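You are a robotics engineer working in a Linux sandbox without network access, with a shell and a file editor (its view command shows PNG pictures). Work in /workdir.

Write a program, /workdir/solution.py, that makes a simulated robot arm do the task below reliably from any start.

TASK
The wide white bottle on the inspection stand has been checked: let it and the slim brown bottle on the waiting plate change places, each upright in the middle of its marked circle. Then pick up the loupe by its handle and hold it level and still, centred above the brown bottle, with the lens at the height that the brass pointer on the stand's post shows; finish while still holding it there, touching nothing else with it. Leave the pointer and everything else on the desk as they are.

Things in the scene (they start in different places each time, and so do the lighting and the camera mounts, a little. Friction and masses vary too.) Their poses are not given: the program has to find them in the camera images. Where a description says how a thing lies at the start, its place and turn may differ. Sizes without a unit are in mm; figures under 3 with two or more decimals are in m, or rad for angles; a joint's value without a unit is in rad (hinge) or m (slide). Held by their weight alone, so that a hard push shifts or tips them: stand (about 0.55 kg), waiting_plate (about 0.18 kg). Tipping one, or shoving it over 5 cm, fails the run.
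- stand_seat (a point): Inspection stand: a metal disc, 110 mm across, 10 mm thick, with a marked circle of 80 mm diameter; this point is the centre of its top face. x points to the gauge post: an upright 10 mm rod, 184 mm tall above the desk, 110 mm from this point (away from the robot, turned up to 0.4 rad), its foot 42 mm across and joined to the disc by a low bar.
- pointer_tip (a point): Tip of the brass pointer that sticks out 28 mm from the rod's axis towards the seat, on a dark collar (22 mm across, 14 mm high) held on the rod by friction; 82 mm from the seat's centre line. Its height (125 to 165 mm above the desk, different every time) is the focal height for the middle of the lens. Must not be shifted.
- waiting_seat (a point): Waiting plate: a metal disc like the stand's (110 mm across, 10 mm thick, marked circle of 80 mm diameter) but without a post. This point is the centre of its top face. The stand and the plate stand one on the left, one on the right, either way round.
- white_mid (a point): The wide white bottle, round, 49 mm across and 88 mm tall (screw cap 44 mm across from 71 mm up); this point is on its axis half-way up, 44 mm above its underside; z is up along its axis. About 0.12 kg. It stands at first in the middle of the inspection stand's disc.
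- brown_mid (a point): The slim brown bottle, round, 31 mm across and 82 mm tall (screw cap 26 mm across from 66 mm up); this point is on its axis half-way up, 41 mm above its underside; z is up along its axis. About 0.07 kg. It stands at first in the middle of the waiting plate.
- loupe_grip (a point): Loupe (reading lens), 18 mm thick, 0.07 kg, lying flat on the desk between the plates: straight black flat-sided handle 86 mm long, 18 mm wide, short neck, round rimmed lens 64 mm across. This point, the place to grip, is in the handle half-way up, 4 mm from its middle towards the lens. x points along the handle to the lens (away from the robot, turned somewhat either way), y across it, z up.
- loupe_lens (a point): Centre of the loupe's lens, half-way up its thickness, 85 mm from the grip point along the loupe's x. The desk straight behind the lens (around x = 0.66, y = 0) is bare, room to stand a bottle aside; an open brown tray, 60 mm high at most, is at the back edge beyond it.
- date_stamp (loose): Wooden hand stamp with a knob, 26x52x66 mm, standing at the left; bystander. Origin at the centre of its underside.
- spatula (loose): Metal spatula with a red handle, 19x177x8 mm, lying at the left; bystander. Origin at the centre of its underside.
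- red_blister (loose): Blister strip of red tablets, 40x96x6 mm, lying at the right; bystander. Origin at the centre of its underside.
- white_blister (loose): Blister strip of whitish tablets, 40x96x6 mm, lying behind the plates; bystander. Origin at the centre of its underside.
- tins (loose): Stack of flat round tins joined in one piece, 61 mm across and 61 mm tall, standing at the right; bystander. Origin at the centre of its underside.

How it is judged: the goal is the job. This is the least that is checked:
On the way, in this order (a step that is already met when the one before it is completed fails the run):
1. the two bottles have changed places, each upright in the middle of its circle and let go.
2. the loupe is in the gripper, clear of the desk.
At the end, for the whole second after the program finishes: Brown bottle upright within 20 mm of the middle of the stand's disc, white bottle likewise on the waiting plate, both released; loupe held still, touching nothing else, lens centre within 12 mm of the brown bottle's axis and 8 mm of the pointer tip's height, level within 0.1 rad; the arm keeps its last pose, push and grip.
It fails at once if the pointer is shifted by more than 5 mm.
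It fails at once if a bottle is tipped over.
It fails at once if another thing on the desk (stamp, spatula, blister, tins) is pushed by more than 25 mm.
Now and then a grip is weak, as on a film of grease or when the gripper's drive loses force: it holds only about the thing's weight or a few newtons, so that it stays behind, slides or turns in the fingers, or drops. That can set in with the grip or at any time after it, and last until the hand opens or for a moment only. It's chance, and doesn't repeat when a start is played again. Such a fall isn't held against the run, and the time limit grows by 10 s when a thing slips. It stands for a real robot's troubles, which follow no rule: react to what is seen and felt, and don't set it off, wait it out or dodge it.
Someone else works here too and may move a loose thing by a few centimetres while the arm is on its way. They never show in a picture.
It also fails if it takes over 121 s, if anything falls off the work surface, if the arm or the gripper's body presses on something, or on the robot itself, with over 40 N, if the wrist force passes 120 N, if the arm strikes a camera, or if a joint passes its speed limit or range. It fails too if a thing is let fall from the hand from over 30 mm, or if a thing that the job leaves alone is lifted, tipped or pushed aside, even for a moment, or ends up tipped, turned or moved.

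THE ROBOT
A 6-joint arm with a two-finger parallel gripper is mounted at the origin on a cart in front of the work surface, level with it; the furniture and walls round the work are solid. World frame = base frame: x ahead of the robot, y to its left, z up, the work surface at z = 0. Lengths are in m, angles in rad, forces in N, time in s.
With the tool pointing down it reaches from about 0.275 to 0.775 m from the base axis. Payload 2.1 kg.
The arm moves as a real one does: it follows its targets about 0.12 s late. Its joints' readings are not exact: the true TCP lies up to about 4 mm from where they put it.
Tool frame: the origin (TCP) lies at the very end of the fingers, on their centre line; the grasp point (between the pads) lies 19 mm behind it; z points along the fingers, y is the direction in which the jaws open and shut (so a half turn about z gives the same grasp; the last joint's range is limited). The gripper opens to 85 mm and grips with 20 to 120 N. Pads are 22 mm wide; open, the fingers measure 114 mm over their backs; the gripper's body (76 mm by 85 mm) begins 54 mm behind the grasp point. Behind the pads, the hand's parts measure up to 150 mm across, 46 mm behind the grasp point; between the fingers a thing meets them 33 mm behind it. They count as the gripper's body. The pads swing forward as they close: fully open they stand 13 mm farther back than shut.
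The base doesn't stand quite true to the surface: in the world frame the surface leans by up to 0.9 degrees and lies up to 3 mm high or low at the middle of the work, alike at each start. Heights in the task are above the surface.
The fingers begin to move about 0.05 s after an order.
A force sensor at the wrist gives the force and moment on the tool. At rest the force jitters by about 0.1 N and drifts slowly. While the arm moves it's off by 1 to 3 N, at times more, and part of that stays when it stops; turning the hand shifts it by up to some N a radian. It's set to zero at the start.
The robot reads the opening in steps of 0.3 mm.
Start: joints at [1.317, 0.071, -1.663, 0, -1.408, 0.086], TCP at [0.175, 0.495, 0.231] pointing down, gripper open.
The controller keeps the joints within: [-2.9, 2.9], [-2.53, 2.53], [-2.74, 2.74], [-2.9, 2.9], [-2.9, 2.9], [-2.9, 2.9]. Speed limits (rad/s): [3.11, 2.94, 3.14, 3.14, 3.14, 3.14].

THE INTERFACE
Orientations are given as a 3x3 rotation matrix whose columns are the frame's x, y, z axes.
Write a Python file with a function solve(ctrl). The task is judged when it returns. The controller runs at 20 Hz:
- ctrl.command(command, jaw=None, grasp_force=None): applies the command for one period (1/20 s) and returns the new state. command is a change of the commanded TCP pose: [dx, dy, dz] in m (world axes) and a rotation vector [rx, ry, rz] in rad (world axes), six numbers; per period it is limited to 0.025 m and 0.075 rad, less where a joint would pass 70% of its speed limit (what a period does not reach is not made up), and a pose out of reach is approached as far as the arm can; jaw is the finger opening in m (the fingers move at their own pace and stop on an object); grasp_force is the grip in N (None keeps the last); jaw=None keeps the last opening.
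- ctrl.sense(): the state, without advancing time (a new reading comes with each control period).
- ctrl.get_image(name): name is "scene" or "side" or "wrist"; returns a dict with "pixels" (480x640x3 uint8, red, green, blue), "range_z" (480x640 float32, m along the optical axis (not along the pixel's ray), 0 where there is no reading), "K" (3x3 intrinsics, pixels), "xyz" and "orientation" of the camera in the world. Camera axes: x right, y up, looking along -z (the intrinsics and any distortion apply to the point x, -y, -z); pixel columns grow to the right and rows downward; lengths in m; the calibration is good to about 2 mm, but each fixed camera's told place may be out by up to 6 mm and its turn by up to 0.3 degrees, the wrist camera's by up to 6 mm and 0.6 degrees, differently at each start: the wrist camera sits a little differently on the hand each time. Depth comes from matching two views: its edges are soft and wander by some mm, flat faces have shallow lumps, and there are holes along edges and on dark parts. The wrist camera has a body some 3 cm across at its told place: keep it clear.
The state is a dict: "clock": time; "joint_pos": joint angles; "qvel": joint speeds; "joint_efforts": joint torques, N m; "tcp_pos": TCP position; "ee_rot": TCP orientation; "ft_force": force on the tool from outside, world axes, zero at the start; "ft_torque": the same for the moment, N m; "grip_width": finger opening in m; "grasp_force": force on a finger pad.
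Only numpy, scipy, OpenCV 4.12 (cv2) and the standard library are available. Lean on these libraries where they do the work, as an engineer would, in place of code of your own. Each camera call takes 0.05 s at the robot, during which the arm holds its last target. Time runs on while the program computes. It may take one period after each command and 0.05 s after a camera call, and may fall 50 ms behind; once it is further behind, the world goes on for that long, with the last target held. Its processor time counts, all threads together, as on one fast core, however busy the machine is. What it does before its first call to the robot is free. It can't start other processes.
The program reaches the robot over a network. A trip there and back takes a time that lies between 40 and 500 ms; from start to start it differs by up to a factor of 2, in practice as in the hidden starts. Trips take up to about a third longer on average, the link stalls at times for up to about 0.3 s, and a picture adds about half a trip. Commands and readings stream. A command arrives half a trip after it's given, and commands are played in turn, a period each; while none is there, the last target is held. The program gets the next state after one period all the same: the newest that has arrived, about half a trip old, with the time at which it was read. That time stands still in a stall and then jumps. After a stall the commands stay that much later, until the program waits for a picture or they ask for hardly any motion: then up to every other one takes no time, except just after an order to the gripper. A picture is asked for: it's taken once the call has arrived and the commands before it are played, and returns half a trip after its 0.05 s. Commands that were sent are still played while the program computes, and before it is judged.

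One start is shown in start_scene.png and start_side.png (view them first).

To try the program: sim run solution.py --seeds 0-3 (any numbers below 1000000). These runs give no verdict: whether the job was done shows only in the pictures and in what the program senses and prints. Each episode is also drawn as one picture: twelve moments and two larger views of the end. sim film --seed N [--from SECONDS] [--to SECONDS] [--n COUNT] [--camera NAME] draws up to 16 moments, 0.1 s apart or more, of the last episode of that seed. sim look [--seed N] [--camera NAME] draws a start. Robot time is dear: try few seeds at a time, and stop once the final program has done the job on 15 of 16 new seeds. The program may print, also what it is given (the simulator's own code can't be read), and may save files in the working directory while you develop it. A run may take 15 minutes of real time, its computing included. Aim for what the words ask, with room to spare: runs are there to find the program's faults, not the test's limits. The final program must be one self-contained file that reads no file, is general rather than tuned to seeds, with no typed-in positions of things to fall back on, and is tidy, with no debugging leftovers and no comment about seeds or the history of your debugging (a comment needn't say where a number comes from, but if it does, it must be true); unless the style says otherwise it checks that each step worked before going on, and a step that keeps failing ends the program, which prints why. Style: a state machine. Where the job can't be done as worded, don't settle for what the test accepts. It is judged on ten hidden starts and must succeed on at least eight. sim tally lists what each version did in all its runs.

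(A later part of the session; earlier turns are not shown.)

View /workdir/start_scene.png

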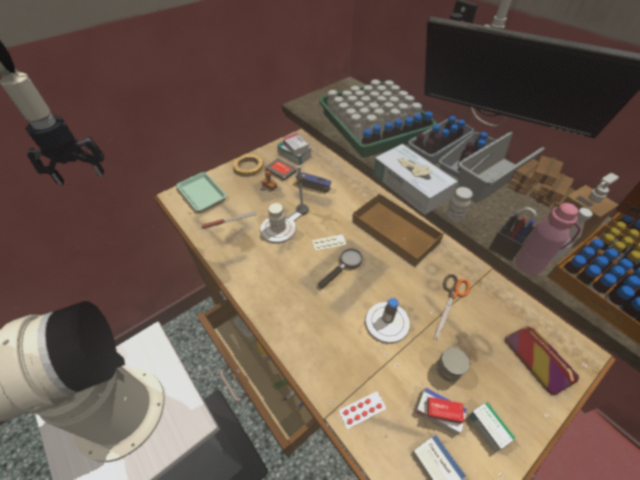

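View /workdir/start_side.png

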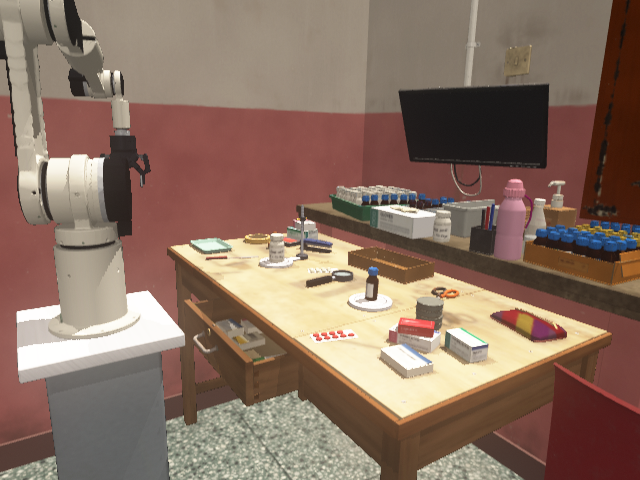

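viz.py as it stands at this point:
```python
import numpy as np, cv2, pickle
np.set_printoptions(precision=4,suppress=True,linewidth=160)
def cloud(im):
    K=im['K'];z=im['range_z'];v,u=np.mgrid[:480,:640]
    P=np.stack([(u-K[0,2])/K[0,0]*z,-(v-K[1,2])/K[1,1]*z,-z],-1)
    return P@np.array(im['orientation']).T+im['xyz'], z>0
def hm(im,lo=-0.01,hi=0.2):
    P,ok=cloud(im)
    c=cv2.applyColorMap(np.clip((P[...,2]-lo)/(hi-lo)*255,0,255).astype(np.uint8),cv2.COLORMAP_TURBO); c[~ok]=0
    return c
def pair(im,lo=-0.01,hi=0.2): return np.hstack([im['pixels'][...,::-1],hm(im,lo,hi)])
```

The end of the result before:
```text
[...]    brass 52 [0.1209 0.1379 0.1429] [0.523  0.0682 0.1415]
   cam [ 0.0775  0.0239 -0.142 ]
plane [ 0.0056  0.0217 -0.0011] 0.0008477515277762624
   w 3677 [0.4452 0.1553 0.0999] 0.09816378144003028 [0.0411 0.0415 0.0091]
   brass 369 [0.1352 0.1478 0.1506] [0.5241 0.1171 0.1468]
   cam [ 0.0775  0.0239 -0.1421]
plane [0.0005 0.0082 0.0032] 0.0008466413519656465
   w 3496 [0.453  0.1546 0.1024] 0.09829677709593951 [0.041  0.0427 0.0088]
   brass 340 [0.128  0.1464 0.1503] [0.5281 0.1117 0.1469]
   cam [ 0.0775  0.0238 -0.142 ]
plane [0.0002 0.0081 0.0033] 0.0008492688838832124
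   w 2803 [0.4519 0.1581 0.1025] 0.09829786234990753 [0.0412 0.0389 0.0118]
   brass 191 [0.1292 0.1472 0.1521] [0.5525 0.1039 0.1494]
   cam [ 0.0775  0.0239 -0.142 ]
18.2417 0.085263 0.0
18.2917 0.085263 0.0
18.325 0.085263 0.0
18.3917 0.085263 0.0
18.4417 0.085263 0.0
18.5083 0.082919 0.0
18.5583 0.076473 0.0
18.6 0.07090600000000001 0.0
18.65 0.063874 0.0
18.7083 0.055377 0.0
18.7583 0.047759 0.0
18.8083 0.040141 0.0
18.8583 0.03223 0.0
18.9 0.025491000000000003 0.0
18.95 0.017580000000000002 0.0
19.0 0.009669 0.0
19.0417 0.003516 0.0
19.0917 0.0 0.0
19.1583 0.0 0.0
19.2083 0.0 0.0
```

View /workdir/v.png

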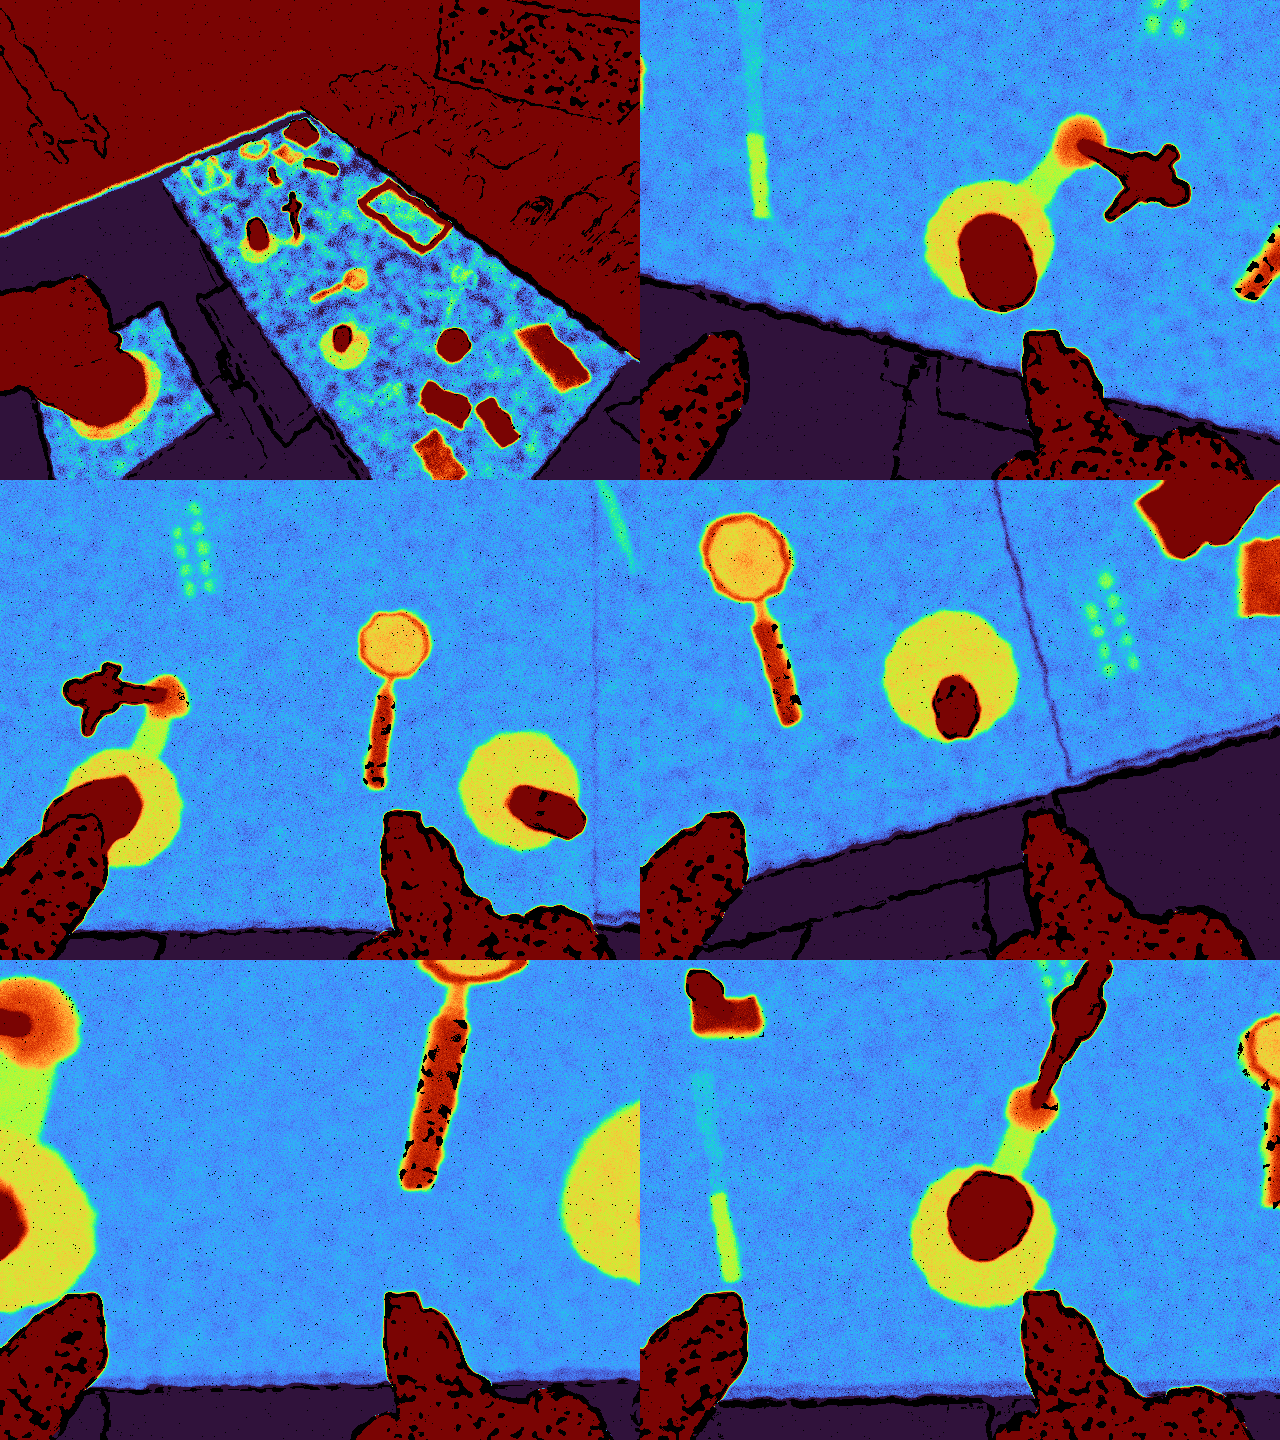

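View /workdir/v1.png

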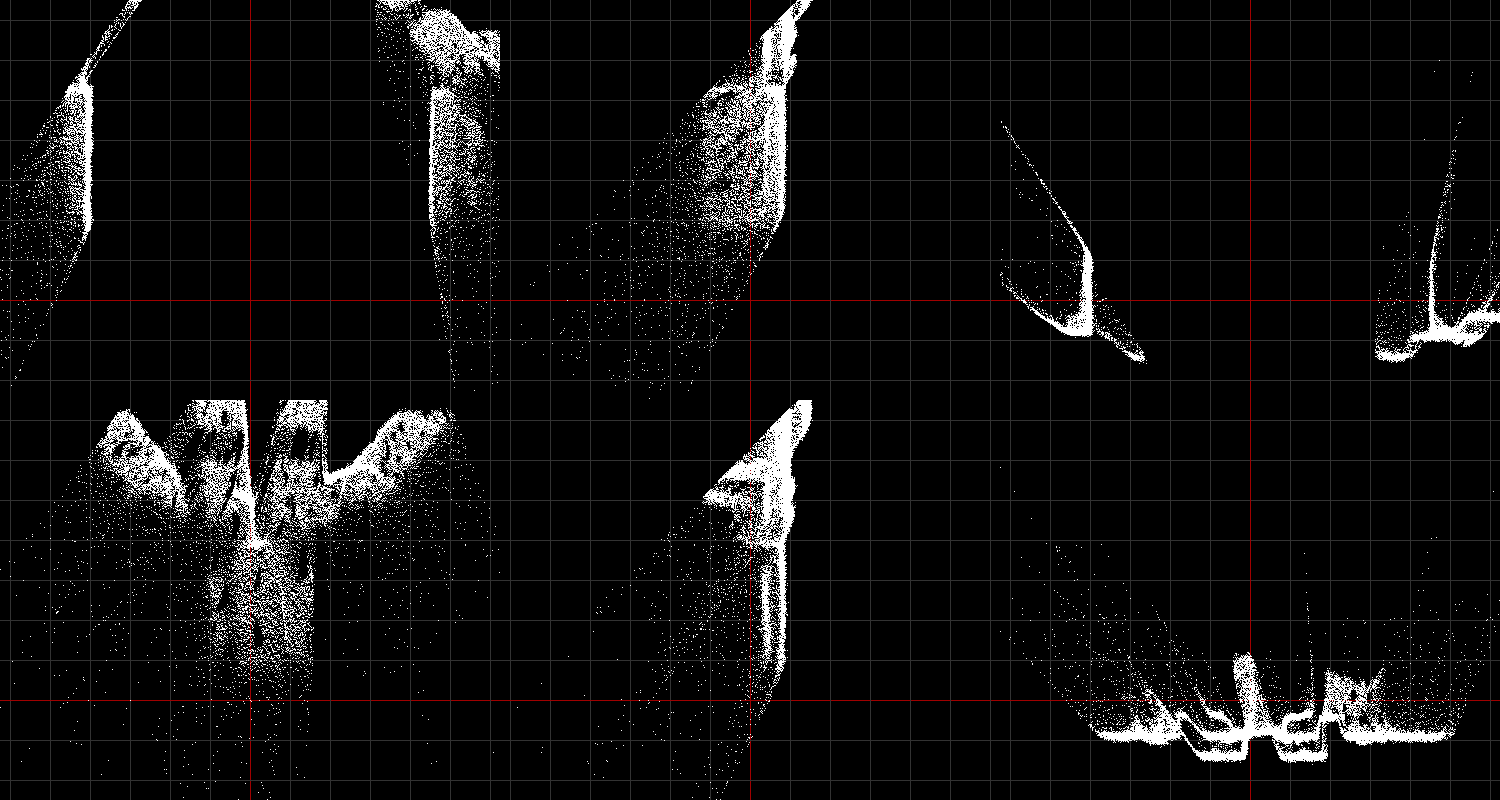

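```bash
cd /workdir; cat > probe.py <<'E'
import numpy as np, pickle
from scipy.spatial.transform import Rotation as Ro
def down(yaw,tilt=0):
    return (Ro.from_euler('z',yaw)*Ro.from_euler('y',-tilt)).as_matrix()@np.diag([1,-1,-1.])
def solve(ctrl):
    np.set_printoptions(precision=4,suppress=True)
    s=ctrl.sense(); st={'p':np.array(s['tcp_pos']),'R':np.array(s['ee_rot'])}; log=[]
    def go(p,R,v=0.3,w=1.0):
        p=np.array(p);d=p-st['p'];r=Ro.from_matrix(R@st['R'].T).as_rotvec()
        n=int(max(np.linalg.norm(d)/v,np.linalg.norm(r)/w,0.3)*1.5*20)+1
        t=np.linspace(0,1,n+1);f=np.diff(3*t*t-2*t**3)
        for k in f: log.append(ctrl.command(np.r_[d*k,r*k]))
        st['p']=p;st['R']=R
        for i in range(6): log.append(ctrl.command(np.zeros(6)))
    D=[]
    def shot(n='wrist'):
        im=ctrl.get_image(n);s=ctrl.sense();D.append((im,s));print(s['clock'],s['tcp_pos']-st['p'],s['joint_pos'])
    shot()
    go([.48,0.02,.40],down(0,0.3));shot()
    go([.66,0,.22],down(0));shot()
    ctrl.command(np.zeros(6),jaw=0.0)
    go([.66,0,.07],down(0));shot()
    go([.66,0,.012],down(0))
    for i in range(10): s=ctrl.command(np.zeros(6))
    f0=s['ft_force'][2];z=.012;T=[]
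    for i in range(100):
        s=ctrl.command([0,0,-.00025,0,0,0]);z-=.00025;T.append((z,s['tcp_pos'][2],s['ft_force'][2]-f0))
        if s['ft_force'][2]-f0>3:break
    for i in range(12): s=ctrl.command(np.zeros(6));T.append((z,s['tcp_pos'][2],s['ft_force'][2]-f0))
    print(np.array(T[-16::2]))
    pickle.dump((D,log,T),open('data/q%d.pkl'%(abs(D[0][0]['xyz'][0]*1e6)%1e4),'wb'))
E
sim run probe.py --seeds 1-5; ls data
python3 -c "
from viz import *
import glob,os
F=sorted(glob.glob('data/q*'));print(F)
L=[pickle.load(open(f,'rb'))[0] for f in F]
cv2.imwrite('v1.png',np.vstack([np.hstack([D[1][0]['pixels'][...,::-1],hm(D[1][0]),D[0][0]['pixels'][...,::-1]]) for D in L]))"
```

View /workdir/v1.png

```text
seed 1: ran (12.67 s)
  peaks (forces smoothed over 0.04 s; joint_speed as a share of its limit): {'wrist_N': 17.91, 'joint_speed': 0.32}
  printed:
    0.2083 [-0. -0. -0.] [ 1.3175  0.071  -1.6638  0.0001 -1.4077  0.0865]
    3.8 [-0.0001  0.0005  0.0005] [ 0.1711 -0.3385 -1.7327 -0.0507 -1.4506  0.1689]
    5.75 [ 0.0001 -0.0001  0.0013] [ 0.0686  0.4659 -1.216  -0.     -1.4575  0.0691]
    7.2167 [0.0003 0.0002 0.0008] [ 0.0691  0.5771 -1.3734  0.0001 -1.1896  0.0691]
    [[ 0.0025  0.0045  0.0465]
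     [ 0.002   0.004  -0.0615]
     [ 0.0017  0.0038  6.9447]
     [ 0.0017  0.0038 10.6193]
     [ 0.0017  0.0037 16.015 ]
     [ 0.0017  0.0037 16.7089]
     [ 0.0017  0.0037 16.8371]
     [ 0.0017  0.0037 16.9616]]
seed 2: ran (12.37 s)
  peaks (forces smoothed over 0.04 s; joint_speed as a share of its limit): {'wrist_N': 63.28, 'joint_speed': 0.32}; upsets: ['loupe was moved 19 mm at 6.8 s']
  printed:
    0.2917 [ 0. -0. -0.] [ 1.3175  0.071  -1.6638  0.0001 -1.4077  0.0865]
    3.9583 [-0.      0.0005  0.0005] [ 0.1711 -0.3384 -1.7327 -0.0507 -1.4505  0.1689]
    6.0083 [ 0.0001 -0.0001  0.0013] [ 0.0687  0.4658 -1.2159 -0.0001 -1.4575  0.0691]
    7.5917 [0.0003 0.0003 0.0008] [ 0.0691  0.5771 -1.3734  0.0001 -1.1896  0.069 ]
    [[ 0.0062  0.0094  2.1642]
     [ 0.0057  0.0091  2.7154]
     [ 0.0055  0.0089  3.8701]
     [ 0.0055  0.0085  6.7764]
     [ 0.0055  0.0083  8.4163]
     [ 0.0055  0.0081 10.0789]
     [ 0.0055  0.008  11.2499]
     [ 0.0055  0.008  11.3816]]
seed 3: ran (13.42 s)
  peaks (forces smoothed over 0.04 s; joint_speed as a share of its limit): {'wrist_N': 22.81, 'joint_speed': 0.32}; upsets: ['loupe was moved 25 mm at 5.2 s']
  printed:
    0.325 [ 0. -0. -0.] [ 1.3175  0.071  -1.6637  0.0001 -1.4077  0.0865]
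    3.975 [-0.0001  0.0005  0.0006] [ 0.1712 -0.3385 -1.7327 -0.0507 -1.4506  0.169 ]
    6.0917 [ 0.0001 -0.      0.0014] [ 0.0687  0.4658 -1.2159 -0.0001 -1.4576  0.0691]
    7.7667 [0.0003 0.0002 0.0008] [ 0.069   0.5771 -1.3735  0.0001 -1.1896  0.0691]
    [[ 0.002   0.0045  0.0292]
     [ 0.0015  0.004   0.0648]
     [ 0.0012  0.0038  7.0423]
     [ 0.0012  0.0038 10.0876]
     [ 0.0012  0.0038 12.9755]
     [ 0.0012  0.0037 19.0939]
     [ 0.0012  0.0037 21.4344]
     [ 0.0012  0.0037 21.532 ]]
seed 4: ran (12.95 s)
  peaks (forces smoothed over 0.04 s; joint_speed as a share of its limit): {'wrist_N': 20.45, 'joint_speed': 0.32}
  printed:
    0.2583 [ 0.  0. -0.] [ 1.3175  0.071  -1.6637  0.0001 -1.4077  0.0865]
    3.8833 [-0.0001  0.0005  0.0005] [ 0.1711 -0.3384 -1.7327 -0.0507 -1.4506  0.169 ]
    5.875 [ 0.     -0.0001  0.0008] [ 0.0687  0.4664 -1.2163 -0.0001 -1.4572  0.0692]
    7.4083 [0.0003 0.0003 0.0008] [ 0.0691  0.5771 -1.3734  0.     -1.1897  0.0691]
    [[ 0.0022  0.0044  0.1732]
     [ 0.0017  0.0039  1.2157]
     [ 0.0015  0.0038  7.2257]
     [ 0.0015  0.0038 12.7786]
     [ 0.0015  0.0037 17.6724]
     [ 0.0015  0.0037 19.2892]
     [ 0.0015  0.0037 19.3204]
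     [ 0.0015  0.0037 19.4443]]
seed 5: ran (13.32 s)
  peaks (forces smoothed over 0.04 s; joint_speed as a share of its limit): {'wrist_N': 20.74, 'joint_speed': 0.32}
  printed:
    0.4583 [ 0. -0. -0.] [ 1.3175  0.0709 -1.6638  0.     -1.4077  0.0865]
    4.1417 [-0.0001  0.0005  0.0005] [ 0.1711 -0.3384 -1.7327 -0.0506 -1.4506  0.169 ]
    6.175 [ 0.0001 -0.      0.0013] [ 0.0687  0.4658 -1.216  -0.0001 -1.4575  0.0691]
    7.7583 [0.0003 0.0002 0.0007] [ 0.069   0.5771 -1.3735  0.0001 -1.1896  0.0691]
    [[ 0.0022  0.0045  0.3781]
     [ 0.0017  0.0041  0.3618]
     [ 0.0015  0.0038  6.9933]
     [ 0.0015  0.0038 11.521 ]
     [ 0.0015  0.0038 16.1029]
     [ 0.0015  0.0037 19.3662]
     [ 0.0015  0.0037 19.5421]
     [ 0.0015  0.0037 19.8398]]
seed 1 drawn, picture: /workdir/pics/film_7_1.png
seed 2 drawn, picture: /workdir/pics/film_7_2.png
seed 3 drawn, picture: /workdir/pics/film_7_3.png
seed 4 drawn, picture: /workdir/pics/film_7_4.png
seed 5 drawn, picture: /workdir/pics/film_7_5.png
5 run
p0.pkl
p1.pkl
q3250.pkl
q3252.pkl
q3257.pkl
q3258.pkl
['data/q3250.pkl', 'data/q3252.pkl', 'data/q3257.pkl', 'data/q3258.pkl']
```

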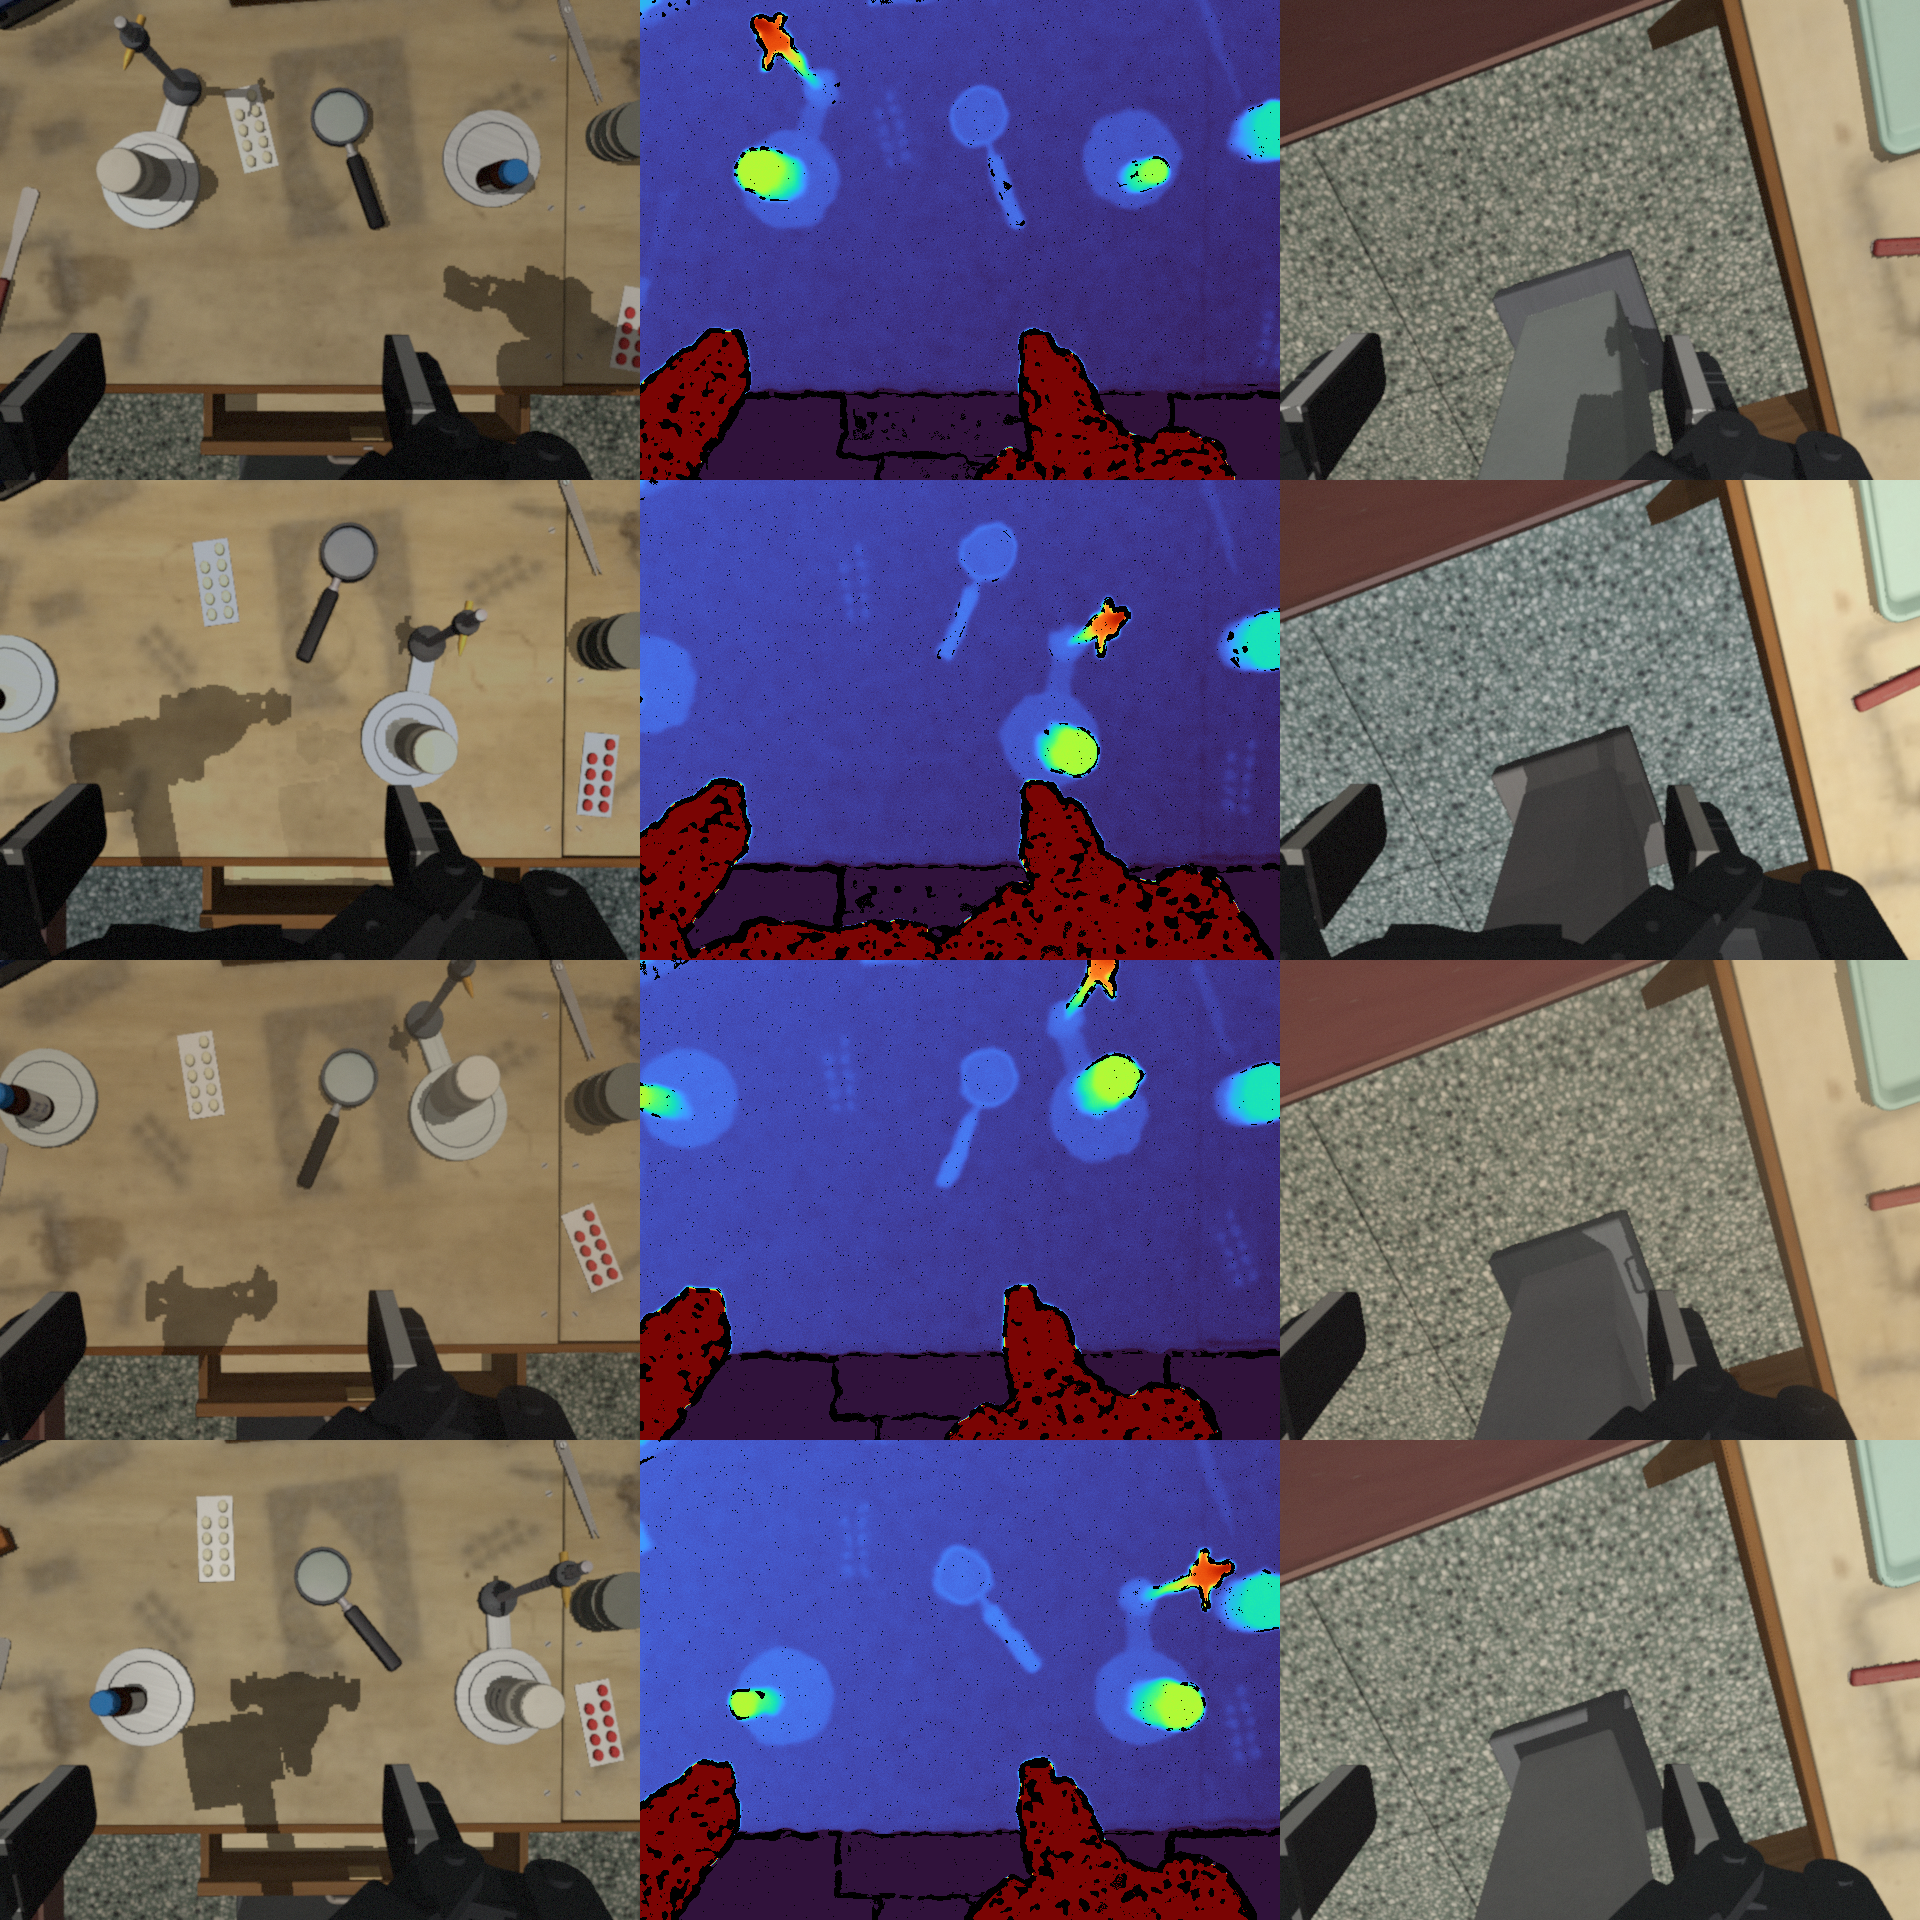

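```bash
cd /workdir; cat > an2.py <<'E'
from viz import *
import glob
def plane(P):
    A=np.c_[P[:,0]-.66,P[:,1],np.ones(len(P))]
    m=np.abs(P[:,2]-np.median(P[:,2]))<.015
    for t in(.008,.005,.003,.002):
        c=np.linalg.lstsq(A[m],P[m,2],rcond=None)[0];r=P[:,2]-A@c;m=abs(r)<t
    return c
o=[]
for f in sorted(glob.glob('data/q*')):
    D,log,_=pickle.load(open(f,'rb'))
    print(f)
    for i in (2,3):
        im,s=D[i];P,ok=cloud(im);print(' plane',plane(P[ok&(abs(P[...,2])<.03)][::5]))
    for i in (0,1,2):
        im,s=D[i];P,ok=cloud(im);Ta=(P-s['tcp_pos'])@s['ee_rot']*1000;near=ok&(im['range_z']<.19);T=Ta[near]
        x,y,z=T.T;mid=(z>-44)&(z<-24)
        yl=np.median(y[mid&(x>-6)&(x<3)&(y<-25)&(y>-60)]);yr=np.median(y[mid&(x>-6)&(x<3)&(y>25)&(y<55)])
        xl=np.median(x[mid&(y<yl-2)&(y>yl-5)&(x>0)]);xr=np.median(x[mid&(y>yr+2)&(y<yr+5)&(x>0)])
        r=[]
        for sg,yy,xx in((-1,yl,xl),(1,yr,xr)):
            k=((y-yy)*sg>1)&((y-yy)*sg<6)&(abs(x-xx)<1.5)&(z>-40)
            r.append(np.percentile(z[k],99))
            # silhouette on the pad's front plane
            c=s['ee_rot'].T@(im['xyz']-s['tcp_pos'])*1000
            d=T-c;Q=c+d*((xx-c[0])/d[:,:1]);k=((Q[:,1]-yy)*sg>1)&((Q[:,1]-yy)*sg<6)
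        print('  ',np.array([yl,yr,yr-yl,(yl+yr)/2,xl,xr,*r]).round(2),c.round(1))
        if i==0:
            row=[]
            for sg,yy,xx in((-1,yl,xl),(1,yr,xr)):
                Y,Z=np.meshgrid(np.arange(-12,18,.2)*sg+yy,np.arange(-65,0,.2))
                W=np.stack([Y*0+xx,Y,Z],-1)/1000@s['ee_rot'].T+s['tcp_pos'];C=(W-im['xyz'])@im['orientation'];K=im['K']
                u=(K[0,2]+K[0,0]*C[...,0]/-C[...,2]).astype('f4');v=(K[1,2]-K[1,1]*C[...,1]/-C[...,2]).astype('f4')
                a=cv2.remap(im['pixels'][...,::-1].copy(),u,v,1);a=cv2.convertScaleAbs(a,alpha=1.8)
                b=cv2.remap(Ta[...,0].astype('f4'),u,v,0);b=cv2.applyColorMap(np.clip((b-xx+5)*25,0,255).astype('u1'),cv2.COLORMAP_TURBO)
                for g in range(25,325,50): a[g,:20]=(0,0,255)
                row+= [a,b]
            o.append(np.hstack(row))
cv2.imwrite('v.png',np.vstack([np.hstack(o[:2]),np.hstack(o[2:])]))
E
python3 an2.py
```

View /workdir/v.png

View /workdir/pics/film_7_2.png

```text
data/q3250.pkl
 plane [0.0111 0.0053 0.0026]
 plane [0.0095 0.0058 0.0026]
   [-41.59  44.16  85.75   1.29   7.07   6.77 -17.45 -16.45] [  77.5   23.8 -142. ]
   [-41.85  52.35  94.2    5.25   7.     2.55 -16.18 -20.73] [  77.4   23.8 -141.9]
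   [-41.87  52.19  94.06   5.16   7.     2.71 -16.34 -19.94] [  77.5   23.9 -141.5]
data/q3252.pkl
 plane [0.0108 0.0091 0.001 ]
 plane [0.0092 0.0101 0.0009]
   [-41.21  44.6   85.81   1.7   15.66  15.08 -14.24 -14.33] [  77.5   23.8 -142. ]
   [-40.94  44.48  85.42   1.77  15.58  15.1  -14.46 -13.87] [  77.4   23.8 -142. ]
   [-40.94  44.6   85.54   1.83  15.66  15.26 -13.16 -13.39] [  77.5   23.9 -141.5]
data/q3257.pkl
 plane [0.0082 0.0126 0.0045]
 plane [0.0065 0.0123 0.0045]
   [-46.32  39.22  85.53  -3.55   8.67   8.99 -18.8  -18.65] [  77.5   23.9 -142. ]
   [-46.3   38.89  85.19  -3.71   8.68   9.14 -18.98 -19.72] [  77.4   23.8 -141.9]
   [-46.38  39.03  85.41  -3.67   8.79   8.95 -18.25 -17.77] [  77.5   23.8 -141.5]
data/q3258.pkl
 plane [0.0078 0.0149 0.0063]
 plane [0.007  0.0157 0.0062]
   [-42.03  43.21  85.24   0.59  12.11  11.75 -20.19 -21.04] [  77.5   23.9 -142. ]
   [-42.11  43.3   85.41   0.59  11.91  11.6  -19.23 -20.68] [  77.4   23.9 -141.8]
   [-41.97  43.25  85.22   0.64  11.98  11.75 -19.56 -19.45] [  77.5   23.9 -141.4]
```

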